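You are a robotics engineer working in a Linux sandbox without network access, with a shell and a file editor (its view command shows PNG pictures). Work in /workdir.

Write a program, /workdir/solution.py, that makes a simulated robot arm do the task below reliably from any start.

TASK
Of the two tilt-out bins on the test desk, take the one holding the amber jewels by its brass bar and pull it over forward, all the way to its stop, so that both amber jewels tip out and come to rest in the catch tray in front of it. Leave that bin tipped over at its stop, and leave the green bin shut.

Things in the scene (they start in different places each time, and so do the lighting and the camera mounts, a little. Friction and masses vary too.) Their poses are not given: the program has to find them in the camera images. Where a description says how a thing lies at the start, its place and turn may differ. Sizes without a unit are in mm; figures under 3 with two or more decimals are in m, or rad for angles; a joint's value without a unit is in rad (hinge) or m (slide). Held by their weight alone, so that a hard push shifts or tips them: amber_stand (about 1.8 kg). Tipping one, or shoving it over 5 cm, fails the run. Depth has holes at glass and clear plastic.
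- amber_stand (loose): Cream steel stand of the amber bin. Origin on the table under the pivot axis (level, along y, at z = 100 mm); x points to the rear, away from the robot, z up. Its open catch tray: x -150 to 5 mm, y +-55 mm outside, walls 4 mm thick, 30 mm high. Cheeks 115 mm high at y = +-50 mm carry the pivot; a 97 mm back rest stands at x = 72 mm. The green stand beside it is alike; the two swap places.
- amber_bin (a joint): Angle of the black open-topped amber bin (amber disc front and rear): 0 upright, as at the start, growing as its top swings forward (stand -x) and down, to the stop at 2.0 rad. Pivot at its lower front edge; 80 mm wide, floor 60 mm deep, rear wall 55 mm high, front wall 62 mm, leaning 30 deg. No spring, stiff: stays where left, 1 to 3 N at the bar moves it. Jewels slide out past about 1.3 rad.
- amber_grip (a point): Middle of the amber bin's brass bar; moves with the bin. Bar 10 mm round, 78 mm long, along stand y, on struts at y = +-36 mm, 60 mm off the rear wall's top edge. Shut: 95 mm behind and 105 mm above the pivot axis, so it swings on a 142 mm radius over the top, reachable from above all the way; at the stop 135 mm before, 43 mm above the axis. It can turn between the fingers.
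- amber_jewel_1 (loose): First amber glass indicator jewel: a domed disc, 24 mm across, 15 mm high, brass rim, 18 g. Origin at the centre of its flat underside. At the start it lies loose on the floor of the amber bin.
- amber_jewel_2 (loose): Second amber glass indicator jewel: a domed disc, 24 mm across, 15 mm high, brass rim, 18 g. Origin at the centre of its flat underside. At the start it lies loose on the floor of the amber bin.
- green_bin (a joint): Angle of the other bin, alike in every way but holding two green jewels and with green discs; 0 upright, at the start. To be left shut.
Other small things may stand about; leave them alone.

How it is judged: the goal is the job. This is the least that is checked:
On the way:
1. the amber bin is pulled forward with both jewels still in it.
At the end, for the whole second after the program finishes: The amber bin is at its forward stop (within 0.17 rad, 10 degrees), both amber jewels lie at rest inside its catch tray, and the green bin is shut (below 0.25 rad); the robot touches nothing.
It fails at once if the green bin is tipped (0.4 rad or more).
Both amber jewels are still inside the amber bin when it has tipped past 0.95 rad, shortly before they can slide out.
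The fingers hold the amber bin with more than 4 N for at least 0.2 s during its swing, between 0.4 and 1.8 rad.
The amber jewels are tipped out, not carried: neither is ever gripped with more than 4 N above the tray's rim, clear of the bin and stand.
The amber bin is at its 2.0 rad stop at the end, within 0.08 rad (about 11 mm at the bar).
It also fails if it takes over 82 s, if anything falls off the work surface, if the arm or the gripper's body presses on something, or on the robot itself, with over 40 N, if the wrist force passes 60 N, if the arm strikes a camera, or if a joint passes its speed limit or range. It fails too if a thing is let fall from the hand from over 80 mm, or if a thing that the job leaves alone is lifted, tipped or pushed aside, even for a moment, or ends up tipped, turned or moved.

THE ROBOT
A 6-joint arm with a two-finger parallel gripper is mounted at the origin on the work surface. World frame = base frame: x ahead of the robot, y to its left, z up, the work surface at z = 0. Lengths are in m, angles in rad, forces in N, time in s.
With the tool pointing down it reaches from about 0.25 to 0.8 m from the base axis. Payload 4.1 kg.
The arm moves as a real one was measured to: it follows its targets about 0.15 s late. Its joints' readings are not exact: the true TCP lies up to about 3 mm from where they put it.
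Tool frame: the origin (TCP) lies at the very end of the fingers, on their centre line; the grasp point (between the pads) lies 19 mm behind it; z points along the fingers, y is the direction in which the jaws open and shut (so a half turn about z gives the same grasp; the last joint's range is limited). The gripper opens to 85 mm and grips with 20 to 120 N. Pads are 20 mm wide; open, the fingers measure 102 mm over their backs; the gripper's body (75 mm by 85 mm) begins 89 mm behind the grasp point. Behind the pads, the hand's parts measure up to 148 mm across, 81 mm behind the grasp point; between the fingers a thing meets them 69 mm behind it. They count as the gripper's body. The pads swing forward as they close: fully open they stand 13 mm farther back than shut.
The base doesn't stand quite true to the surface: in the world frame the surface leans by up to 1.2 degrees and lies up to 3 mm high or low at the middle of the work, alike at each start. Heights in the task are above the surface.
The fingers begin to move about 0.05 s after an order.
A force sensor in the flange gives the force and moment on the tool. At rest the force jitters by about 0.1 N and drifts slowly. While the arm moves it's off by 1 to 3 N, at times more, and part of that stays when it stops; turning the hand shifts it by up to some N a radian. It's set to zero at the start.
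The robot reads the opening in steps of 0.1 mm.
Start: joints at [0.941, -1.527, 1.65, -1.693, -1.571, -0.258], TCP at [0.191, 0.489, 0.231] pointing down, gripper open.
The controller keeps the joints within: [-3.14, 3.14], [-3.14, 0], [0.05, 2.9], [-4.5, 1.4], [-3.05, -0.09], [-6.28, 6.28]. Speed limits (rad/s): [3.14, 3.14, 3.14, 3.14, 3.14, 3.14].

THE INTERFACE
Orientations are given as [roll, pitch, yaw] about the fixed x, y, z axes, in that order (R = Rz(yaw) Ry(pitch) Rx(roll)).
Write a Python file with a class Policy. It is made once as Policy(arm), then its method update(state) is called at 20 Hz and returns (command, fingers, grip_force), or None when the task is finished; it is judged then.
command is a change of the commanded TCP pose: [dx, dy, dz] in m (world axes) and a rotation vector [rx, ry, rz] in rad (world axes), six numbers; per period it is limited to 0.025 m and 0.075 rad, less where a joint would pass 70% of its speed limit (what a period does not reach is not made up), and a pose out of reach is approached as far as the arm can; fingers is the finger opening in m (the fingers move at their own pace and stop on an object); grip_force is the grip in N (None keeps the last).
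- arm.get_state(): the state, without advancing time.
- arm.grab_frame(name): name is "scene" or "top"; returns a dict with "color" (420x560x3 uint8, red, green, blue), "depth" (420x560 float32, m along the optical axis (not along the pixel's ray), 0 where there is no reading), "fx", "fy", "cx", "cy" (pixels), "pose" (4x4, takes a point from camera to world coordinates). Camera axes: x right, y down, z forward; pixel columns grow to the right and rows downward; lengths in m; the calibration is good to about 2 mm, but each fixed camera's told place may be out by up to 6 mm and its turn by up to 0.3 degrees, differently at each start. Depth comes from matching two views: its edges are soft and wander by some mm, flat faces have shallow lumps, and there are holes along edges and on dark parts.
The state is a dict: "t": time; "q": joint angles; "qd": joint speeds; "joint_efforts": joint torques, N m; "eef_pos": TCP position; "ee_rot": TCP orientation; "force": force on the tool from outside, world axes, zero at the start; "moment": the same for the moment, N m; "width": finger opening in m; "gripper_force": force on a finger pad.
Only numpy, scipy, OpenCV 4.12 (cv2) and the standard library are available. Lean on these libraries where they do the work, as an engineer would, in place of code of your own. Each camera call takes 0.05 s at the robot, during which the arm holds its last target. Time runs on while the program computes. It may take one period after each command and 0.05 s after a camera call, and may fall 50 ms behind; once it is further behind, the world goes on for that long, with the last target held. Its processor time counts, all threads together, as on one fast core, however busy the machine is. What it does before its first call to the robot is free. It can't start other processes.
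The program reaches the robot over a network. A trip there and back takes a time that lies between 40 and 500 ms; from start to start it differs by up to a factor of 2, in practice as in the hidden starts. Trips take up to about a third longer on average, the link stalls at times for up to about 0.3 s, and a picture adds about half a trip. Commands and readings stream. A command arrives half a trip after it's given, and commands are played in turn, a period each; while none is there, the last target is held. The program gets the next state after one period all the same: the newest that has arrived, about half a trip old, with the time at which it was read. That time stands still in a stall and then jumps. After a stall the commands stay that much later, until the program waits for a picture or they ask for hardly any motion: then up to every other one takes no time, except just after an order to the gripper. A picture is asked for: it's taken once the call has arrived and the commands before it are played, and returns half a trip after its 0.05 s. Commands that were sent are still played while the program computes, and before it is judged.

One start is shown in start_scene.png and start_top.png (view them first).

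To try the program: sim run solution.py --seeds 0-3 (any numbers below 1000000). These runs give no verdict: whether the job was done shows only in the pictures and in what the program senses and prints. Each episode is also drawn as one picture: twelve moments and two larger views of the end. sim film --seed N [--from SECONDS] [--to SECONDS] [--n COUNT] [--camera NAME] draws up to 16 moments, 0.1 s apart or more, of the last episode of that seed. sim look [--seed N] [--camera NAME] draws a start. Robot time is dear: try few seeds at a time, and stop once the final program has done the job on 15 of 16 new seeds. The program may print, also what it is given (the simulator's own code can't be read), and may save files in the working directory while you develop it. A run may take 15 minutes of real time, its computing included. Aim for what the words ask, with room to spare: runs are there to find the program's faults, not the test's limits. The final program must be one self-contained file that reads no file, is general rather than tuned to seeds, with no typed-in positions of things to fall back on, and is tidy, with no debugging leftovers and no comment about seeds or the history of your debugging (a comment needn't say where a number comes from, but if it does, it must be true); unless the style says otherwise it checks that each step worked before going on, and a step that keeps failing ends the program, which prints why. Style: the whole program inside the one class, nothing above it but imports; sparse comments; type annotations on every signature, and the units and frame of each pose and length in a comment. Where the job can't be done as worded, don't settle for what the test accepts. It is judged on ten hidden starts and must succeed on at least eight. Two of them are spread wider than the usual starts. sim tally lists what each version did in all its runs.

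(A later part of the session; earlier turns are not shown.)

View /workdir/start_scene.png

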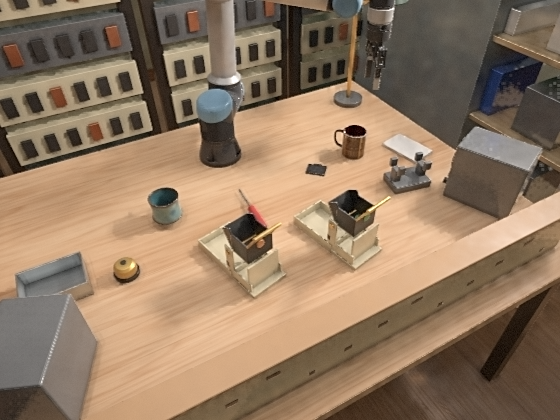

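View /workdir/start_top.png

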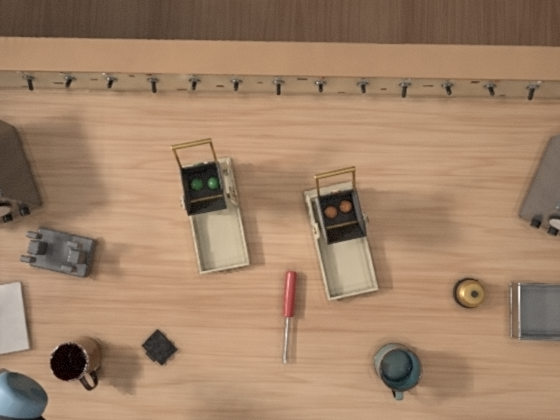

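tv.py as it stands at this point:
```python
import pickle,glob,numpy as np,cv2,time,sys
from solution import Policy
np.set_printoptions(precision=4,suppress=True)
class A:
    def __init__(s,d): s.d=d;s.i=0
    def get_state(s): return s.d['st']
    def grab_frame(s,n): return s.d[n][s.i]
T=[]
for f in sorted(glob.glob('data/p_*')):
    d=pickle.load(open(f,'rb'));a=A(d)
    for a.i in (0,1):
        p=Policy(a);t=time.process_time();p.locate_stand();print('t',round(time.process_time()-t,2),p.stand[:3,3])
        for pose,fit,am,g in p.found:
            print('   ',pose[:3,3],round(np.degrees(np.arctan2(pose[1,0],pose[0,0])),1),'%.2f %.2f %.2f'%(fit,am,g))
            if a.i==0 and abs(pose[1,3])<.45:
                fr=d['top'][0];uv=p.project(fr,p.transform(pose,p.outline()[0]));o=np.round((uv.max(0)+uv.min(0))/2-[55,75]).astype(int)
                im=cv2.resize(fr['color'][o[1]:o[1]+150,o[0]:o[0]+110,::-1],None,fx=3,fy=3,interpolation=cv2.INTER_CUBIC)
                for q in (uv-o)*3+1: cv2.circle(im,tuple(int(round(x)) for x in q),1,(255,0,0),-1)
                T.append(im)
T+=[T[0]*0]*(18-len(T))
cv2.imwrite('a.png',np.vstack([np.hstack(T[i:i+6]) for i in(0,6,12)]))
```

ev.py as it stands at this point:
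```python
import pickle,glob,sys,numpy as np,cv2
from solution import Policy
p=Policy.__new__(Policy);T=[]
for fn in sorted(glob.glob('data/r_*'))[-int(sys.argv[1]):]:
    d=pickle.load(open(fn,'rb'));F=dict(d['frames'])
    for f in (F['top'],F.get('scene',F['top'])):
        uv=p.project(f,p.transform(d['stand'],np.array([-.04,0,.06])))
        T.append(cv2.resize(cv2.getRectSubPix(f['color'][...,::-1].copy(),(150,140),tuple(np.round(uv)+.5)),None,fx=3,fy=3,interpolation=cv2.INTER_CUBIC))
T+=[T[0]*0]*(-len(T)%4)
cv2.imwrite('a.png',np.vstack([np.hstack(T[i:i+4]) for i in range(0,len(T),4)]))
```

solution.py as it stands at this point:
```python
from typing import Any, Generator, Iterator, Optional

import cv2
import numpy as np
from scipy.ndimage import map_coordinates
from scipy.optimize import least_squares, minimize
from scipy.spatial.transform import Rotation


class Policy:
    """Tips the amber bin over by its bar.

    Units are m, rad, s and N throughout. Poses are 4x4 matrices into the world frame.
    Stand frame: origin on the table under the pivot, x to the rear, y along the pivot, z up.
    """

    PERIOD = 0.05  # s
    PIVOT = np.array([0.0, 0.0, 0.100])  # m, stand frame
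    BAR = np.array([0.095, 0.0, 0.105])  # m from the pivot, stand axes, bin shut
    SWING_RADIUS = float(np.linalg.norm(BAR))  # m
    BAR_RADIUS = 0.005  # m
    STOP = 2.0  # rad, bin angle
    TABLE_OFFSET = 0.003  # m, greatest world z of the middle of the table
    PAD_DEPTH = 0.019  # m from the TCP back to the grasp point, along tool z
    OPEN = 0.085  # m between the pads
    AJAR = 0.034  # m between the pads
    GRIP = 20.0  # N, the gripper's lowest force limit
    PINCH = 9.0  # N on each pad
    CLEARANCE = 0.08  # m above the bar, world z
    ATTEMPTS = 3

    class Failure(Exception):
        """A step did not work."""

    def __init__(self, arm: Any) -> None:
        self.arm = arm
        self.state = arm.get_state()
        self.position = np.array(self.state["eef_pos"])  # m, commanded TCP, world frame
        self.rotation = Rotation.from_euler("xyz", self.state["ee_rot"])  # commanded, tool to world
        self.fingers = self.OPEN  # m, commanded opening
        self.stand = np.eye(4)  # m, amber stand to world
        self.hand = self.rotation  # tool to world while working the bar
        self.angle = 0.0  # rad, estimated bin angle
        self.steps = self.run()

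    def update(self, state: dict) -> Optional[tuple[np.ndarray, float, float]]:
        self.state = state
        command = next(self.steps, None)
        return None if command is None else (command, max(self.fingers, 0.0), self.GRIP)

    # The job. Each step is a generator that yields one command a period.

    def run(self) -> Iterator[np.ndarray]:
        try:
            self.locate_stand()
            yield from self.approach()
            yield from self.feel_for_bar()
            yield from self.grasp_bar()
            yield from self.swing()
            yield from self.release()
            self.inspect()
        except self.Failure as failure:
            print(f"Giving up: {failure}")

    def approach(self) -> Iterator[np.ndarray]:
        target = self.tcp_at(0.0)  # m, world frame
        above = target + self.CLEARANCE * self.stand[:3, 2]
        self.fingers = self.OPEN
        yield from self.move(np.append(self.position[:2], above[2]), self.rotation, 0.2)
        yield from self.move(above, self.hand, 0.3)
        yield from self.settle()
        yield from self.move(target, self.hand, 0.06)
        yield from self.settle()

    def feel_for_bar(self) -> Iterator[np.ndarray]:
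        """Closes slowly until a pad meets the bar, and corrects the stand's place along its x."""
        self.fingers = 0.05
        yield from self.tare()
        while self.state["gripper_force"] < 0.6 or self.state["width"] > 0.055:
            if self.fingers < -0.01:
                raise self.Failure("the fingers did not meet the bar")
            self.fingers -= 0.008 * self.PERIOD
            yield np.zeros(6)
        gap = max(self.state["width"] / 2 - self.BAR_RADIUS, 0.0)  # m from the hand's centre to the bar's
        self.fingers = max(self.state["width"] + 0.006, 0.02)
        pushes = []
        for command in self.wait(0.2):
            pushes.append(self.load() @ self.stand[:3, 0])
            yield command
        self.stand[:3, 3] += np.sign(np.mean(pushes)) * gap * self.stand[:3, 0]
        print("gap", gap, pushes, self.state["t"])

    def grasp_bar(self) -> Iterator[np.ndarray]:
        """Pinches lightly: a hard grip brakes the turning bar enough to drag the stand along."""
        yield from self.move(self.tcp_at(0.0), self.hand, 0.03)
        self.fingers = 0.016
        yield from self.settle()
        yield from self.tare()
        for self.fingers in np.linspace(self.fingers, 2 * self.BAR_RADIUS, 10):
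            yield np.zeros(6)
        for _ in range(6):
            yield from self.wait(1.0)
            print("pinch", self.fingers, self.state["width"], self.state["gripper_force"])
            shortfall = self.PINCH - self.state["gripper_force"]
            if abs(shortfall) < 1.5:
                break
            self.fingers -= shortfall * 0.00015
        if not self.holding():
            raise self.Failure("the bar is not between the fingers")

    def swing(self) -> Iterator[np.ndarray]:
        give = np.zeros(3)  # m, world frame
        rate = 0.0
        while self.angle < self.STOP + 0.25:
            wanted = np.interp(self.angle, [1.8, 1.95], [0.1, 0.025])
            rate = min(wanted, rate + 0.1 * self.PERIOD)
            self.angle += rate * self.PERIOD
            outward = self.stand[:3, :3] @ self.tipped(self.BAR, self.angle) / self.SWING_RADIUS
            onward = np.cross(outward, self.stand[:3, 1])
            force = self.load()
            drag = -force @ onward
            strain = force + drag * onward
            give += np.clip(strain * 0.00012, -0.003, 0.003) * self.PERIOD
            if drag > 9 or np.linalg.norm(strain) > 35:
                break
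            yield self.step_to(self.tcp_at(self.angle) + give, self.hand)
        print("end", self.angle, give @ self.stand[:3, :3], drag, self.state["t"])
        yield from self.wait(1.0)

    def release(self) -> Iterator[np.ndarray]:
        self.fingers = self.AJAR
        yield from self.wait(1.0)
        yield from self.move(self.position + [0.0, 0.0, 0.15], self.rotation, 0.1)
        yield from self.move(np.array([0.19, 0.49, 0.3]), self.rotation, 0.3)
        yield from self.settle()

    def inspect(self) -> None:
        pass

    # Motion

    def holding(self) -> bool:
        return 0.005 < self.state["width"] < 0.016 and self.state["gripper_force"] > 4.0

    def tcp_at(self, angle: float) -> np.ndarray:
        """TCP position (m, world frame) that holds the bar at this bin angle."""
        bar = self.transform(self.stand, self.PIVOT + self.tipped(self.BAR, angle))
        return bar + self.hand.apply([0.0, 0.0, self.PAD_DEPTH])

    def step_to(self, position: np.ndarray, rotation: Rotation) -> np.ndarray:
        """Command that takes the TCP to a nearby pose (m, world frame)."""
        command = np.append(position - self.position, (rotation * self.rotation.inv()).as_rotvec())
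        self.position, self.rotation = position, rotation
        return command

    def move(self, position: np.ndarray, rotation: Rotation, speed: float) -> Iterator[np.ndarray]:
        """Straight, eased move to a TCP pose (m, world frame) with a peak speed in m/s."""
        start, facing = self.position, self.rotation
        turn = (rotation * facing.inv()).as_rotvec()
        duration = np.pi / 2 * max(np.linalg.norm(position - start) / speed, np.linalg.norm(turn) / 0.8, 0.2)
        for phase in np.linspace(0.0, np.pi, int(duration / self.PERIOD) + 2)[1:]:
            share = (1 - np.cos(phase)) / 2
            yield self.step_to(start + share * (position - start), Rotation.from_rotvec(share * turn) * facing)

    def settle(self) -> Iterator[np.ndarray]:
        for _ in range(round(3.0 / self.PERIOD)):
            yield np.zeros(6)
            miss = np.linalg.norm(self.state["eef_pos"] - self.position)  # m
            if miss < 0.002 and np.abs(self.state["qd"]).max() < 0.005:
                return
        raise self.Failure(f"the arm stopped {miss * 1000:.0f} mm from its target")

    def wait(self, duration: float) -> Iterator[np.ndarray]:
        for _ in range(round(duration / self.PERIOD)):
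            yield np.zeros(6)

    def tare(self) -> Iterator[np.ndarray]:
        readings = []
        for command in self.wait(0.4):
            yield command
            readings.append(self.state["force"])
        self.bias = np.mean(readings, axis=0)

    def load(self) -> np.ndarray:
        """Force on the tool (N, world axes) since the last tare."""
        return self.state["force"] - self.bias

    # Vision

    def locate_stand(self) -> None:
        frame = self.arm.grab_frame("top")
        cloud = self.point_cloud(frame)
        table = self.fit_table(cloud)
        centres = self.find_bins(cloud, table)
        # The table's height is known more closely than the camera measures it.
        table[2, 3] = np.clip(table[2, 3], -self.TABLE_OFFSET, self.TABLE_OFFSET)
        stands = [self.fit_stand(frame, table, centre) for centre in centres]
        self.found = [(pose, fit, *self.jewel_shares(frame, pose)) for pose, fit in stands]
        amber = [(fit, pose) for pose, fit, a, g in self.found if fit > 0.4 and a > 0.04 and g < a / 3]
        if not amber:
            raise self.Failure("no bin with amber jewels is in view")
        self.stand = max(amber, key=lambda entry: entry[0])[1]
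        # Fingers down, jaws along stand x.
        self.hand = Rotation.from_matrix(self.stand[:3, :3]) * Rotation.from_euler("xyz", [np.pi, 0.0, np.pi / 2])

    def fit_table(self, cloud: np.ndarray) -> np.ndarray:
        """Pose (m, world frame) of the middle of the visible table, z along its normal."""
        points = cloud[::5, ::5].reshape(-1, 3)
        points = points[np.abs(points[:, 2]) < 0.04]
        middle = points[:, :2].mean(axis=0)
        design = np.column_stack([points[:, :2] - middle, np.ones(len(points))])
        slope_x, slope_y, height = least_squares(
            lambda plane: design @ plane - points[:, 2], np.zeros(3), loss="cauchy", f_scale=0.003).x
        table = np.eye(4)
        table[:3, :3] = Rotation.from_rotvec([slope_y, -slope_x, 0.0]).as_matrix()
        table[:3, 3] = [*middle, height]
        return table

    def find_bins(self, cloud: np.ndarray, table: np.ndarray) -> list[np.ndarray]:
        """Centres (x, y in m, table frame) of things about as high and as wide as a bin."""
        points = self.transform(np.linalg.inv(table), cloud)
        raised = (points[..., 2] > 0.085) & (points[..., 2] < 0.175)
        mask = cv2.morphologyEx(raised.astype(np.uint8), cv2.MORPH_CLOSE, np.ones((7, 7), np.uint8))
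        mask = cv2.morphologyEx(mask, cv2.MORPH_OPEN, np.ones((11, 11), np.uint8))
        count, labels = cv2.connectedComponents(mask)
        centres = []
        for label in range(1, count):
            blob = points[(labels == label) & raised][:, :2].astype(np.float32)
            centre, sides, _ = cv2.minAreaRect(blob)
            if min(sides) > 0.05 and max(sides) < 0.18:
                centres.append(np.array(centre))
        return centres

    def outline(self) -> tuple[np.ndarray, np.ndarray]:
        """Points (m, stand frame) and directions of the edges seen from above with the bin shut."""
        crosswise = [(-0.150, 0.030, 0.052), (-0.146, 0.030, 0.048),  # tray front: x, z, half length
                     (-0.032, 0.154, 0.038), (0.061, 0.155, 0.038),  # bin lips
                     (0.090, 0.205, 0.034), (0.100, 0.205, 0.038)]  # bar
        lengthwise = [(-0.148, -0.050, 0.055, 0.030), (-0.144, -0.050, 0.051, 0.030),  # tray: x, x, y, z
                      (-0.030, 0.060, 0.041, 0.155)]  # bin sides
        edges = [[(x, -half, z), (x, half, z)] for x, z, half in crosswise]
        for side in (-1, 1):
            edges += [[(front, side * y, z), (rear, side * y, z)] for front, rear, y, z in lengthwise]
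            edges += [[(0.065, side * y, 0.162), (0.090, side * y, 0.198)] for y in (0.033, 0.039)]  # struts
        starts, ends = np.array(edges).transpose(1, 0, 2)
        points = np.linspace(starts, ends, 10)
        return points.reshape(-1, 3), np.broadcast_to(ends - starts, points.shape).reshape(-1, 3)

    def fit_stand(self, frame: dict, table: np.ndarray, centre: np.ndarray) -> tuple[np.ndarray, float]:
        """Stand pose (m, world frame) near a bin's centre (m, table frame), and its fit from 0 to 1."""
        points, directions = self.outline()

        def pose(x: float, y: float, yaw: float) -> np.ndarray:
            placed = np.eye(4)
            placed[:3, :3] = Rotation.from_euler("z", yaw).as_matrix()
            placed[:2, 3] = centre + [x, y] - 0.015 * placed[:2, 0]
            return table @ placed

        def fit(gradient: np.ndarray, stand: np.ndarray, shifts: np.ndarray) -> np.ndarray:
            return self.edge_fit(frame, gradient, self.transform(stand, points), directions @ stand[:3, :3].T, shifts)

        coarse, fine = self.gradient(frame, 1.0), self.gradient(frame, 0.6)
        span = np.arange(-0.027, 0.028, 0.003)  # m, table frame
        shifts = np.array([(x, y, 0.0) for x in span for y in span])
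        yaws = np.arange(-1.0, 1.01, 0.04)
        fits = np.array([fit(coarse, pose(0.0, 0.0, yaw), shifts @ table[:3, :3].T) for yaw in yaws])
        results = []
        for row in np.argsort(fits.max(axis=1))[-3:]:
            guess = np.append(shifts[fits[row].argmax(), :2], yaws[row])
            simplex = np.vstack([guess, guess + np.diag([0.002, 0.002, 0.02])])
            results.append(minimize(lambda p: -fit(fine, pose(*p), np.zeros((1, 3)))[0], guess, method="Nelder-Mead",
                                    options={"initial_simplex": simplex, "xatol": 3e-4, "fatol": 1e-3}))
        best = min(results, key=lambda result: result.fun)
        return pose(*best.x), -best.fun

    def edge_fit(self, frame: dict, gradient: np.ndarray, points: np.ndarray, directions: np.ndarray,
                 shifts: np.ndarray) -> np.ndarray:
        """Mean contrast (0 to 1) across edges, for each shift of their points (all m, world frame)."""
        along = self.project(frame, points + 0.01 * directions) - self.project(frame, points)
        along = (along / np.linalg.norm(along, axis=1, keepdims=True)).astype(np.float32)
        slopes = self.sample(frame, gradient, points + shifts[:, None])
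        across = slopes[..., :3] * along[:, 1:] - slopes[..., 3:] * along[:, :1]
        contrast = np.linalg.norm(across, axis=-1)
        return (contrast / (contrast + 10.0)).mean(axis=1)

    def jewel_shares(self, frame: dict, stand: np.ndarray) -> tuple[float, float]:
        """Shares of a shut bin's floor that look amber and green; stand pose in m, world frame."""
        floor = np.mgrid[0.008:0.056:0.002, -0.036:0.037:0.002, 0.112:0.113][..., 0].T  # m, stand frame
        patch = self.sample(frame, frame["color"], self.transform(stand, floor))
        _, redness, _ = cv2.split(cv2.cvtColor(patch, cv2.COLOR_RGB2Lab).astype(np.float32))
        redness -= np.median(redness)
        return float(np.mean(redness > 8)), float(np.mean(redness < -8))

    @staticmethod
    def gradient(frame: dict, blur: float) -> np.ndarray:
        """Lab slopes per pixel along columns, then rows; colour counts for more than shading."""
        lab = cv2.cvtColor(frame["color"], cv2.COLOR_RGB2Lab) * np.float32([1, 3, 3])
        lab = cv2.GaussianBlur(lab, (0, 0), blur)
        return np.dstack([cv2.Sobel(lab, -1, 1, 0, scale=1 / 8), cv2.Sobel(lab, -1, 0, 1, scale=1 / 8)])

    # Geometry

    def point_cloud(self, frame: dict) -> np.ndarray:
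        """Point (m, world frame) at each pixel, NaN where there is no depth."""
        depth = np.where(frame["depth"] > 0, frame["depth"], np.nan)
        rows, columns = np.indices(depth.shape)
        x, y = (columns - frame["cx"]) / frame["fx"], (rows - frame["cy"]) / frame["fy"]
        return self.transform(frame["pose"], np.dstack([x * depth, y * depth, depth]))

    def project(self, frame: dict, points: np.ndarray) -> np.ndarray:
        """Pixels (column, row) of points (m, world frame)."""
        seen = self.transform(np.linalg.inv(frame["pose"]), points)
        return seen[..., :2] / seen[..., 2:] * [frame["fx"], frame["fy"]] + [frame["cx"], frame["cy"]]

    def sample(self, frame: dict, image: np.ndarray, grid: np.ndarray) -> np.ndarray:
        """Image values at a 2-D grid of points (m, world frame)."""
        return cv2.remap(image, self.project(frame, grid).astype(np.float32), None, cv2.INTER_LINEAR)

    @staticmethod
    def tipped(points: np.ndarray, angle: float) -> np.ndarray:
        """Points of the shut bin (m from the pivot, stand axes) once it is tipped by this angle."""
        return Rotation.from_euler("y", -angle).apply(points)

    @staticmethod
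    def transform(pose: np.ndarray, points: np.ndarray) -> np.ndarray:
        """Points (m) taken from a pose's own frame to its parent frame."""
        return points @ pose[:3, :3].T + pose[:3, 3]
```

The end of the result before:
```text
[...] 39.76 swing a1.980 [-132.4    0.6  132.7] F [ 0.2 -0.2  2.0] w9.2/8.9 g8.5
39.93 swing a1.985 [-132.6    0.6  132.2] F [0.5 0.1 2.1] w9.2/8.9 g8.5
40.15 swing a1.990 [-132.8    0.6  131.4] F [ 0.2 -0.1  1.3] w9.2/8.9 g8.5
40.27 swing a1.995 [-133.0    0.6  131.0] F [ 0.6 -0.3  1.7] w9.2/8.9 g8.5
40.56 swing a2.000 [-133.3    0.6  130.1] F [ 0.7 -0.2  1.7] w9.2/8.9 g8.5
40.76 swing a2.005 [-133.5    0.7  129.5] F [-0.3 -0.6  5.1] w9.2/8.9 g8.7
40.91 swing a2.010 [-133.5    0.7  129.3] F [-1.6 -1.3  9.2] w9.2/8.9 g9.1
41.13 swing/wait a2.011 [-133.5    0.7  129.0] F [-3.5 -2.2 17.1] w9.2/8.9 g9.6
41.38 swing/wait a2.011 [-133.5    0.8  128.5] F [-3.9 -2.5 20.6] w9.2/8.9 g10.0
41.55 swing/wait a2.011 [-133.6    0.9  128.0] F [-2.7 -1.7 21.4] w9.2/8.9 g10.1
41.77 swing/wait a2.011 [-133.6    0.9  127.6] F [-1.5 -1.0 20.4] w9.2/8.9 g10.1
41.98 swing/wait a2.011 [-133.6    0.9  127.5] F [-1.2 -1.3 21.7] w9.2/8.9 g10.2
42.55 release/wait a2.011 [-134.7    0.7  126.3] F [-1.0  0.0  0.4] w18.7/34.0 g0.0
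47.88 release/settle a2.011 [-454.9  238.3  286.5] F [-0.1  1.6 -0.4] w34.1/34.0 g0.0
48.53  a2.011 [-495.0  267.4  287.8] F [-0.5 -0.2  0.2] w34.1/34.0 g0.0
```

```bash
cd /workdir; cat > solution.py <<'E'
from typing import Any, Generator, Iterator, Optional

import cv2
import numpy as np
from scipy.optimize import least_squares, minimize
from scipy.spatial.transform import Rotation


class Policy:
    """Tips the amber bin over by its bar.

    Units are m, rad, s and N throughout. Poses are 4x4 matrices into the world frame.
    Stand frame: origin on the table under the pivot, x to the rear, y along the pivot, z up.
    Steps that move the arm are generators that yield one command a period.
    """

    PERIOD = 0.05  # s
    PIVOT = np.array([0.0, 0.0, 0.100])  # m, stand frame
    BAR = np.array([0.095, 0.0, 0.205])  # m, stand frame, bin shut
    BAR_RADIUS = 0.005  # m
    JEWEL_RADIUS = 0.012  # m
    STOP = 2.0  # rad, bin angle
    TABLE_OFFSET = 0.003  # m, bound on the world z of the middle of the table
    PAD_DEPTH = 0.022  # m from the bar to the TCP, along tool z
    CLEARANCE = 0.075  # m that the hand stands off the bar, along tool z
    EASY_REACH = 0.74  # m from the base axis, with the hand upright
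    OPEN = 0.085  # m between the pads
    AJAR = 0.034  # m between the pads
    GRIP = 20.0  # N, the gripper's lowest force limit
    PINCH = 9.0  # N on each pad
    STOP_FORCE = 7.0  # N against the swing
    JAM_FORCE = 25.0  # N in any direction
    MIN_FIT = 0.4  # mean edge contrast, 0 to 1
    ATTEMPTS = 3

    class Failure(Exception):
        """A step did not work."""

    def __init__(self, arm: Any) -> None:
        self.arm = arm
        self.state = arm.get_state()
        self.position = np.array(self.state["eef_pos"])  # m, commanded TCP, world frame
        self.rotation = Rotation.from_euler("xyz", self.state["ee_rot"])  # commanded, tool to world
        self.fingers = self.OPEN  # m, commanded opening
        # m, world frame: the start is out of the top camera's way, and this height clears the bars
        self.lookout = np.append(self.position[:2], self.BAR[2] + self.CLEARANCE)
        self.stand = np.eye(4)  # m, amber stand to world
        self.hand = self.rotation  # tool to world while working the bar
        self.angle = 0.0  # rad, estimated bin angle
        self.bias = np.zeros(3)  # N, world axes, force read with nothing touched
        self.steps = self.run()

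    def update(self, state: dict) -> Optional[tuple[np.ndarray, float, float]]:
        self.state = state
        command = next(self.steps, None)
        return None if command is None else (command, max(self.fingers, 0.0), self.GRIP)

    # The job

    def run(self) -> Iterator[np.ndarray]:
        yield from self.move(self.lookout, self.rotation, 0.2)
        for attempt in range(1, self.ATTEMPTS + 1):
            try:
                if self.angle == 0.0:
                    self.locate_stand()
                yield from self.approach()
                yield from self.feel_for_bar()
                yield from self.pinch_bar()
                yield from self.swing()
                yield from self.withdraw()
                self.inspect()
                return
            except self.Failure as failure:
                print(f"Attempt {attempt} failed: {failure}.")
            try:
                yield from self.withdraw()
            except self.Failure as failure:
                print(f"Cannot withdraw: {failure}.")
                break
        print("Giving up.")

    def approach(self) -> Iterator[np.ndarray]:
        """Straddles the bar from above, leaning the hand about it if it is far out."""
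        reach = np.linalg.norm(self.bar_at(self.angle)[:2])  # m from the base axis
        lean = np.clip((reach - self.EASY_REACH) / 0.3, 0.0, 0.35)
        upright = Rotation.from_euler("xyz", [np.pi, 0.0, np.pi / 2])
        self.hand = Rotation.from_matrix(self.stand[:3, :3]) * Rotation.from_euler("y", -lean) * upright
        self.fingers = self.OPEN
        target = self.tcp_at(self.angle)  # m, world frame
        yield from self.move(target - self.hand.apply([0.0, 0.0, self.CLEARANCE]), self.hand, 0.3)
        yield from self.settle()
        self.bias = yield from self.mean_force()
        for command in self.move(target, self.hand, 0.05):
            yield command
            if np.linalg.norm(self.state["force"] - self.bias) > 10.0:
                raise self.Failure("the hand met something on its way to the bar")
        yield from self.settle()

    def feel_for_bar(self) -> Iterator[np.ndarray]:
        """Closes slowly until a pad meets the bar, and corrects the stand's place by it."""
        self.fingers = 0.05
        self.bias = yield from self.mean_force()
        while self.state["gripper_force"] < 0.4 or self.state["width"] > 0.055:
            if self.fingers < 0.0:
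                raise self.Failure("the fingers did not meet the bar")
            self.fingers -= 0.008 * self.PERIOD
            yield np.zeros(6)
        touch = self.state["width"]  # m between the pads
        yield from self.wait(0.3)
        force = yield from self.mean_force()
        jaws = self.hand.apply([0.0, 1.0, 0.0])
        # The fingers run on for a network trip, and the bar yields to about half of that.
        gap = max((touch + self.fingers) / 4 - self.BAR_RADIUS, 0.0)  # m off the hand's centre, tool y
        self.stand[:3, 3] += np.sign((force - self.bias) @ jaws) * gap * jaws
        self.fingers = touch + 0.008
        yield from self.move(self.tcp_at(self.angle), self.hand, 0.03)
        self.fingers = 0.018
        yield from self.settle()

    def pinch_bar(self) -> Iterator[np.ndarray]:
        """Holds lightly: a hard grip brakes the turning bar, which drags the stand along."""
        self.bias = yield from self.mean_force()
        for opening in np.linspace(self.fingers, 2 * self.BAR_RADIUS - 0.001, 12):
            self.fingers = opening
            yield np.zeros(6)
        for _ in range(4):
            yield from self.wait(1.2)
            shortfall = self.PINCH - self.state["gripper_force"]
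            if abs(shortfall) < 2.0:
                return
            self.fingers -= shortfall * 0.00013
        if not self.holding():
            raise self.Failure("the bar is not between the fingers")

    def swing(self) -> Iterator[np.ndarray]:
        """Follows the bar's arc, giving way to forces across it, until the stop is felt."""
        rate = 0.0  # rad/s
        while self.angle < self.STOP + 0.25:
            if not self.holding():
                self.angle = self.angle_at(self.state["eef_pos"] - self.hand.apply([0.0, 0.0, self.PAD_DEPTH]))
                raise self.Failure("the bar slipped out of the fingers")
            onward = self.bar_at(self.angle + 0.01) - self.bar_at(self.angle - 0.01)
            onward /= np.linalg.norm(onward)
            force = self.state["force"] - self.bias
            drag = -force @ onward
            if drag > self.STOP_FORCE and self.angle > self.STOP - 0.12:
                yield from self.wait(0.5)
                force = yield from self.mean_force()
                if (self.bias - force) @ onward > self.STOP_FORCE:
                    return
                continue
            if np.linalg.norm(force) > self.JAM_FORCE:
                raise self.Failure(f"the bin jammed at {self.angle:.2f} rad")
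            give = np.clip((force + drag * onward) * 0.00012, -0.003, 0.003)  # m/s, world axes
            self.stand[:3, 3] += give * self.PERIOD
            top_rate = np.interp(self.STOP - self.angle, [0.05, 0.2], [0.02, 0.1])
            rate = min(rate + 0.1 * self.PERIOD, top_rate)
            self.angle += rate * self.PERIOD
            yield self.step_to(self.tcp_at(self.angle), self.hand)
        self.angle = self.STOP
        raise self.Failure("the stop was not felt")

    def withdraw(self) -> Iterator[np.ndarray]:
        if np.allclose(self.position, self.lookout):
            return
        self.fingers = max(self.fingers, self.AJAR)
        yield from self.settle(tolerance=np.inf)
        rise = max(self.lookout[2] - self.position[2], self.CLEARANCE)  # m, along tool z
        yield from self.move(self.position - self.hand.apply([0.0, 0.0, rise]), self.hand, 0.12)
        yield from self.move(self.lookout, self.hand, 0.3)
        yield from self.settle()

    def inspect(self) -> None:
        frame = self.arm.grab_frame("top")
        # The stand may have slid, so its place is searched afresh.
        shifts = self.shift_grid(0.036, 0.0015) @ self.stand[:3, :3].T  # m, world axes
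        handle = self.handle_edges(self.STOP)
        fits = self.edge_fit(frame, self.gradient(frame, 0.6), self.stand,
                             np.vstack([self.tray_edges(), handle]), shifts)
        if fits.max() < self.MIN_FIT:
            print("The stop was felt, but the camera cannot confirm that the bin is tipped.")
            return
        self.stand[:3, 3] += shifts[fits.argmax()]
        count = self.count_tray_jewels(frame)
        note = "" if count == 2 else " (the bin hides part of it)"
        print(f"The bin is at its stop; {count} of 2 amber jewels can be seen in the tray{note}.")

    # Motion

    def holding(self) -> bool:
        return 0.005 < self.state["width"] < 0.016 and self.state["gripper_force"] > 4.0

    def step_to(self, position: np.ndarray, rotation: Rotation) -> np.ndarray:
        """Command that takes the TCP to a nearby pose (m, world frame)."""
        command = np.append(position - self.position, (rotation * self.rotation.inv()).as_rotvec())
        self.position, self.rotation = position, rotation
        return command

    def move(self, position: np.ndarray, rotation: Rotation, speed: float) -> Iterator[np.ndarray]:
        """Eased move around the base to a TCP pose (m, world frame); peak speed in m/s."""
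        start, end = (np.array([np.hypot(x, y), np.arctan2(y, x), z]) for x, y, z in (self.position, position))
        facing = self.rotation
        turn = (rotation * facing.inv()).as_rotvec()
        duration = np.pi / 2 * max(np.linalg.norm(position - self.position) / speed, np.linalg.norm(turn) / 0.8, 0.2)
        for phase in np.linspace(0.0, np.pi, int(duration / self.PERIOD) + 2)[1:]:
            share = (1 - np.cos(phase)) / 2
            radius, bearing, z = start + share * (end - start)
            waypoint = np.array([radius * np.cos(bearing), radius * np.sin(bearing), z])  # m, world frame
            yield self.step_to(waypoint, Rotation.from_rotvec(share * turn) * facing)

    def settle(self, tolerance: float = 0.002) -> Iterator[np.ndarray]:
        """Waits for the fingers to reach their opening and the TCP to rest within a tolerance (m)."""
        for command in self.wait(3.0):
            yield command
            miss = np.linalg.norm(self.state["eef_pos"] - self.position)  # m
            free = abs(self.state["width"] - self.fingers) < 0.002 and self.state["gripper_force"] < 0.4
            if free and miss < tolerance and np.abs(self.state["qd"]).max() < 0.005:
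                return
        raise self.Failure(f"the arm is {miss * 1000:.0f} mm from its target" if free else "the fingers are blocked")

    def wait(self, duration: float) -> Iterator[np.ndarray]:
        for _ in range(round(duration / self.PERIOD)):
            yield np.zeros(6)

    def mean_force(self) -> Generator[np.ndarray, None, np.ndarray]:
        """Holds still and returns the mean force reading (N, world axes)."""
        readings = []
        for command in self.wait(0.4):
            yield command
            readings.append(self.state["force"])
        return np.mean(readings, axis=0)

    # Vision

    def locate_stand(self) -> None:
        frame = self.arm.grab_frame("top")
        cloud = self.point_cloud(frame)
        table = self.fit_table(cloud)
        centres = self.find_bins(cloud, table)
        # The table's height is known more closely than the camera measures it.
        table[2, 3] = np.clip(table[2, 3], -self.TABLE_OFFSET, self.TABLE_OFFSET)
        fitted = [self.fit_stand(frame, table, centre) for centre in centres]
        stands = [stand for stand, fit in fitted if fit > self.MIN_FIT]
        tints = [self.jewel_tint(frame, stand) for stand in stands]
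        if max(tints, default=0.0) < 2.0:
            raise self.Failure("no bin with amber jewels is in view")
        self.stand = stands[np.argmax(tints)]

    def fit_table(self, cloud: np.ndarray) -> np.ndarray:
        """Table frame: pose (m, world frame) of the middle of the visible table, z along its normal."""
        points = cloud[::5, ::5].reshape(-1, 3)
        points = points[np.abs(points[:, 2]) < 0.04]
        middle = points[:, :2].mean(axis=0)
        design = np.column_stack([points[:, :2] - middle, np.ones(len(points))])
        slope_x, slope_y, height = least_squares(
            lambda plane: design @ plane - points[:, 2], np.zeros(3), loss="cauchy", f_scale=0.003).x
        table = np.eye(4)
        table[:3, :3] = Rotation.from_rotvec([slope_y, -slope_x, 0.0]).as_matrix()
        table[:3, 3] = [*middle, height]
        return table

    def find_bins(self, cloud: np.ndarray, table: np.ndarray) -> list[np.ndarray]:
        """Centres (x, y in m, table frame) of things about as high and as wide as a bin."""
        points = self.transform(np.linalg.inv(table), cloud)
        raised = (points[..., 2] > 0.085) & (points[..., 2] < 0.175)
        mask = cv2.morphologyEx(raised.astype(np.uint8), cv2.MORPH_CLOSE, np.ones((7, 7), np.uint8))
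        mask = cv2.morphologyEx(mask, cv2.MORPH_OPEN, np.ones((11, 11), np.uint8))
        count, labels = cv2.connectedComponents(mask)
        centres = []
        for label in range(1, count):
            blob = points[(labels == label) & raised][:, :2].astype(np.float32)
            centre, sides, _ = cv2.minAreaRect(blob)
            if min(sides) > 0.05 and max(sides) < 0.18:
                centres.append(np.array(centre))
        return centres

    def fit_stand(self, frame: dict, table: np.ndarray, centre: np.ndarray) -> tuple[np.ndarray, float]:
        """Stand pose (m, world frame) near a shut bin's centre (m, table frame), and its edge fit."""
        edges = np.vstack([self.tray_edges(), self.rim_edges(), self.handle_edges(0.0)])
        coarse, fine = self.gradient(frame, 1.0), self.gradient(frame, 0.6)

        def pose(x: float, y: float, yaw: float) -> np.ndarray:
            placed = np.eye(4)  # m, stand to table
            placed[:3, :3] = Rotation.from_euler("z", yaw).as_matrix()
            placed[:2, 3] = centre + [x, y] - 0.015 * placed[:2, 0]
            return table @ placed

        def cost(place: np.ndarray) -> float:
            return -self.edge_fit(frame, fine, pose(*place), edges, np.zeros((1, 3)))[0]

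        shifts = self.shift_grid(0.03, 0.003)  # m, table axes
        yaws = np.arange(-1.0, 1.01, 0.04)
        fits = np.array([self.edge_fit(frame, coarse, pose(0.0, 0.0, yaw), edges, shifts @ table[:3, :3].T)
                         for yaw in yaws])
        results = []
        for row in np.argsort(fits.max(axis=1))[-3:]:
            guess = np.append(shifts[fits[row].argmax(), :2], yaws[row])
            simplex = np.vstack([guess, guess + np.diag([0.002, 0.002, 0.02])])
            results.append(minimize(cost, guess, method="Nelder-Mead",
                                    options={"initial_simplex": simplex, "xatol": 3e-4, "fatol": 1e-3}))
        best = results[np.argmin([result.fun for result in results])]
        return pose(*best.x), -best.fun

    def edge_fit(self, frame: dict, gradient: np.ndarray, stand: np.ndarray, edges: np.ndarray,
                 shifts: np.ndarray) -> np.ndarray:
        """Mean contrast (0 to 1) across edges (m, stand frame), for each shift of the stand (m, world axes)."""
        ends = self.transform(stand, edges)
        points = np.linspace(ends[:, 0], ends[:, 1], 10, axis=1).reshape(-1, 3)
        along = np.diff(self.project(frame, ends), axis=1)[:, 0].repeat(10, axis=0)
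        along = (along / np.linalg.norm(along, axis=1, keepdims=True)).astype(np.float32)
        slopes = self.sample(frame, gradient, points + shifts[:, None])
        contrast = np.linalg.norm(slopes[..., :3] * along[:, 1:] - slopes[..., 3:] * along[:, :1], axis=-1)
        return (contrast / (contrast + 10.0)).mean(axis=1)

    def jewel_tint(self, frame: dict, stand: np.ndarray) -> float:
        """How much redder (+) or greener (-) than its floor a shut bin's jewels are; stand in m, world frame."""
        floor = np.mgrid[0.008:0.056:0.002, -0.036:0.037:0.002, 0.112:0.113][..., 0].T  # m, stand frame
        low, middle, high = np.percentile(self.redness(frame, self.transform(stand, floor)), [3, 50, 97])
        return float(high + low - 2 * middle)

    def count_tray_jewels(self, frame: dict) -> int:
        cell = 0.002  # m
        floor = np.mgrid[-0.145:0.0:cell, -0.05:0.051:cell, 0.012:0.013][..., 0].T  # m, stand frame
        floor = self.transform(self.stand, floor)  # m, world frame
        redness = self.redness(frame, floor)
        disc = self.tipped(np.array([0.063, 0.0, 0.040]), self.STOP)  # m, stand frame: the bin's rear disc
        pixels = self.project(frame, floor) - self.project(frame, self.transform(self.stand, disc))
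        amber = (redness > np.median(redness) + 9) & (np.linalg.norm(pixels, axis=-1) > 9)
        mask = cv2.morphologyEx(amber.astype(np.uint8), cv2.MORPH_OPEN, np.ones((4, 4), np.uint8))
        areas = cv2.connectedComponentsWithStats(mask)[2][1:, cv2.CC_STAT_AREA] * cell ** 2  # m^2
        return min(int(np.floor(areas / (np.pi * self.JEWEL_RADIUS ** 2) + 0.65).sum()), 2)

    def redness(self, frame: dict, grid: np.ndarray) -> np.ndarray:
        """Lab a channel at a 2-D grid of points (m, world frame)."""
        return cv2.cvtColor(self.sample(frame, frame["color"], grid), cv2.COLOR_RGB2Lab)[..., 1].astype(float)

    @staticmethod
    def gradient(frame: dict, blur: float) -> np.ndarray:
        """Lab slopes per pixel, rightward then downward; colour counts for more than shading."""
        lab = cv2.cvtColor(frame["color"], cv2.COLOR_RGB2Lab) * np.float32([1, 3, 3])
        lab = cv2.GaussianBlur(lab, (0, 0), blur)
        return np.dstack([cv2.Sobel(lab, -1, 1, 0, scale=1 / 8), cv2.Sobel(lab, -1, 0, 1, scale=1 / 8)])

    def point_cloud(self, frame: dict) -> np.ndarray:
        """Point (m, world frame) at each pixel, NaN where there is no depth."""
        depth = np.where(frame["depth"] > 0, frame["depth"], np.nan)
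        rows, columns = np.indices(depth.shape)
        x, y = (columns - frame["cx"]) / frame["fx"], (rows - frame["cy"]) / frame["fy"]
        return self.transform(frame["pose"], np.dstack([x * depth, y * depth, depth]))

    def project(self, frame: dict, points: np.ndarray) -> np.ndarray:
        """Pixels (column, row) of points (m, world frame)."""
        seen = self.transform(np.linalg.inv(frame["pose"]), points)
        return seen[..., :2] / seen[..., 2:] * [frame["fx"], frame["fy"]] + [frame["cx"], frame["cy"]]

    def sample(self, frame: dict, image: np.ndarray, grid: np.ndarray) -> np.ndarray:
        """Image values at a 2-D grid of points (m, world frame)."""
        return cv2.remap(image, self.project(frame, grid).astype(np.float32), None, cv2.INTER_LINEAR)

    # Geometry

    @staticmethod
    def tray_edges() -> np.ndarray:
        """End points (m, stand frame) of the outer and inner edges of the tray's rim."""
        edges = []
        for x, y in ((-0.150, 0.055), (-0.146, 0.051)):
            edges.append([(x, 0.003 - y, 0.03), (x, y - 0.003, 0.03)])
            edges += [[(x + 0.002, side, 0.03), (-0.05, side, 0.03)] for side in (-y, y)]
        return np.array(edges)

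    @staticmethod
    def rim_edges() -> np.ndarray:
        """End points (m, stand frame) of the edges of the shut bin's rim."""
        corners = np.array([(-0.032, -0.041, 0.154), (-0.032, 0.041, 0.154),
                            (0.061, 0.041, 0.155), (0.061, -0.041, 0.155)])
        return np.stack([corners, np.roll(corners, 1, axis=0)], axis=1)

    def handle_edges(self, angle: float) -> np.ndarray:
        """End points (m, stand frame) of the outline of the bar and struts from above, at this bin angle."""
        bar = self.tipped(self.BAR, angle)
        edges = [bar + [(x, -0.036, 0.0), (x, 0.036, 0.0)] for x in (-self.BAR_RADIUS, self.BAR_RADIUS)]
        edges += [self.tipped(np.array([(0.065, y, 0.162), (0.090, y, 0.198)]), angle)
                  for y in (-0.039, -0.033, 0.033, 0.039)]
        return np.array(edges)

    def bar_at(self, angle: float) -> np.ndarray:
        """Middle of the bar (m, world frame) at this bin angle."""
        return self.transform(self.stand, self.tipped(self.BAR, angle))

    def tcp_at(self, angle: float) -> np.ndarray:
        """TCP position (m, world frame) that holds the bar at this bin angle."""
        return self.bar_at(angle) + self.hand.apply([0.0, 0.0, self.PAD_DEPTH])

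    def angle_at(self, point: np.ndarray) -> float:
        """Bin angle that brings the bar nearest to a point (m, world frame)."""
        spoke, shut = self.transform(np.linalg.inv(self.stand), point) - self.PIVOT, self.BAR - self.PIVOT
        return float(np.clip(np.arctan2(shut[0], shut[2]) - np.arctan2(spoke[0], spoke[2]), 0.0, self.STOP))

    def tipped(self, points: np.ndarray, angle: float) -> np.ndarray:
        """Where points of the shut bin go at this bin angle (m, stand frame)."""
        return self.PIVOT + Rotation.from_euler("y", -angle).apply(points - self.PIVOT)

    @staticmethod
    def shift_grid(extent: float, step: float) -> np.ndarray:
        """Square grid of level shifts (m, the caller's axes) around zero."""
        span = np.arange(-extent, extent + step / 2, step)
        return np.array([(x, y, 0.0) for x in span for y in span])

    @staticmethod
    def transform(pose: np.ndarray, points: np.ndarray) -> np.ndarray:
        """Points (m) taken from a pose's own frame to its parent frame."""
        return points @ pose[:3, :3].T + pose[:3, 3]
E
cat > wrap.txt <<'E'

import pickle, time
_P=Policy
class Policy(_P):
    def __init__(s,arm):
        s.log=[];s.frames=[]
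        class W:
            def get_state(w): return arm.get_state()
            def grab_frame(w,n):
                f=arm.grab_frame(n);s.frames.append((n,f));return f
        super().__init__(W())
    def jewel_tint(s,f,st):
        r=super().jewel_tint(f,st);print('tint',r,st[:2,3].round(3));return r
    def locate_stand(s):
        super().locate_stand();s.S0=s.stand.copy()
    def rel(s): return ((s.stand[:3,3]-s.S0[:3,3])@s.S0[:3,:3]*1e3).round(1)
    def swing(s):
        a=s.rel();n=len(s.log)
        yield from super().swing()
        L=[l for l in s.log[n:] if l[2]<1.9]
        print('felt',a,'give',(s.rel()-a).round(1),'stop %.3f maxF %.1f grip %.1f'%(s.angle,max(np.linalg.norm(l[0]['force']-s.bias) for l in L),min(l[0]['gripper_force'] for l in L)))
    def update(s,st):
        r=super().update(st)
        g=s.steps;names=[]
        while getattr(g,'gi_yieldfrom',None) is not None: g=g.gi_yieldfrom;names.append(g.__name__)
        s.log.append((st,s.position.copy(),s.angle,s.fingers,'/'.join(names)))
        if r is None:
            print('slid',s.rel())
            s.arm.grab_frame('scene')
            fn='/workdir/data/r_%d.pkl'%time.time_ns();print(fn)
            pickle.dump(dict(log=s.log,frames=s.frames,stand=s.stand),open(fn,'wb'))
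        return r
E
cat > tv.py <<'E'
import pickle,glob,numpy as np
from dev import Policy
class A:
    def __init__(s,d): s.d=d
    def get_state(s): return s.d['st']
    def grab_frame(s,n): return s.d[n][2]
for f in sorted(glob.glob('data/p_*')):
    p=Policy(A(pickle.load(open(f,'rb'))));p.locate_stand();print(p.stand[:3,3].round(4),np.degrees(np.arctan2(p.stand[1,0],p.stand[0,0])).round(1))
E
cat solution.py wrap.txt > dev.py; python3 tv.py && sim run dev.py --seeds 4-7 && python3 ev.py 4
```

View /workdir/a.png

```text
tint 8.0 [0.522 0.146]
tint -12.0 [ 0.476 -0.251]
[0.5224 0.1459 0.0057] -13.4
tint -12.0 [ 0.671 -0.18 ]
tint 11.0 [0.595 0.098]
[0.5948 0.0982 0.0045] -16.2
tint 9.0 [ 0.574 -0.222]
tint -10.0 [0.561 0.236]
[ 0.5743 -0.2222 -0.0053] 15.3
tint -13.0 [0.609 0.214]
tint 9.0 [ 0.594 -0.101]
[ 0.5938 -0.1014  0.0017] 3.4
tint 10.0 [0.501 0.156]
tint -14.0 [ 0.484 -0.242]
[ 0.5005  0.1555 -0.0007] -14.1
tint -14.0 [0.573 0.197]
tint 10.0 [ 0.483 -0.222]
[ 0.4825 -0.2224 -0.005 ] -7.0
tint -14.0 [0.567 0.298]
tint 10.0 [ 0.557 -0.04 ]
[ 0.5572 -0.0398  0.0028] -8.7
tint -10.0 [ 0.565 -0.273]
tint 7.0 [0.456 0.079]
[0.4563 0.0794 0.0042] -3.4
seed 4: ran (52.31 s, 1.16 s of it while the program computed)
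  peaks (forces smoothed over 0.04 s; joint_speed as a share of its limit): {'wrist_N': 25.01, 'joint_speed': 0.21}
  printed:
    tint 10.0 [0.5   0.155]
    tint -14.0 [ 0.484 -0.242]
    felt [0.7 0.  0. ] give [0.9 0.5 1.9] stop 2.020 maxF 5.2 grip 9.6
    The bin is at its stop; 2 of 2 amber jewels can be seen in the tray.
    slid [-1.4 -1.   1.9]
    /workdir/data/r_1799215132534376676.pkl
seed 5: ran (54.62 s, 0.78 s of it while the program computed)
  peaks (forces smoothed over 0.04 s; joint_speed as a share of its limit): {'wrist_N': 27.66, 'joint_speed': 0.24}
  printed:
    tint -14.0 [0.573 0.197]
    tint 9.0 [ 0.483 -0.222]
    felt [ 0.2  0.  -0. ] give [0.9 0.8 2.4] stop 2.023 maxF 5.8 grip 9.5
    The bin is at its stop; 2 of 2 amber jewels can be seen in the tray.
    slid [-0.4  3.8  2.4]
    /workdir/data/r_1799215123481544710.pkl
seed 6: ran (53.79 s, 0.84 s of it while the program computed)
  peaks (forces smoothed over 0.04 s; joint_speed as a share of its limit): {'wrist_N': 21.33, 'joint_speed': 0.24}
  printed:
    tint -10.0 [ 0.564 -0.272]
    tint 8.0 [0.456 0.079]
    felt [0. 0. 0.] give [0.6 2.6 2.8] stop 2.009 maxF 5.3 grip 8.8
    The bin is at its stop; 2 of 2 amber jewels can be seen in the tray.
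    slid [-0.9  1.1  2.8]
    /workdir/data/r_1799215122944497368.pkl
seed 7: ran (54.34 s, 0.81 s of it while the program computed)
  peaks (forces smoothed over 0.04 s; joint_speed as a share of its limit): {'wrist_N': 22.48, 'joint_speed': 0.22}
  printed:
    tint -14.0 [0.567 0.298]
    tint 10.0 [ 0.557 -0.04 ]
    felt [0. 0. 0.] give [0.7 2.  2.7] stop 2.027 maxF 5.5 grip 8.8
    The bin is at its stop; 2 of 2 amber jewels can be seen in the tray.
    slid [0.7 3.5 2.7]
    /workdir/data/r_1799215135971901327.pkl
seed 4 drawn, picture: /workdir/pics/film_14_4.png
seed 5 drawn, picture: /workdir/pics/film_14_5.png
seed 6 drawn, picture: /workdir/pics/film_14_6.png
seed 7 drawn, picture: /workdir/pics/film_14_7.png
4 run
```

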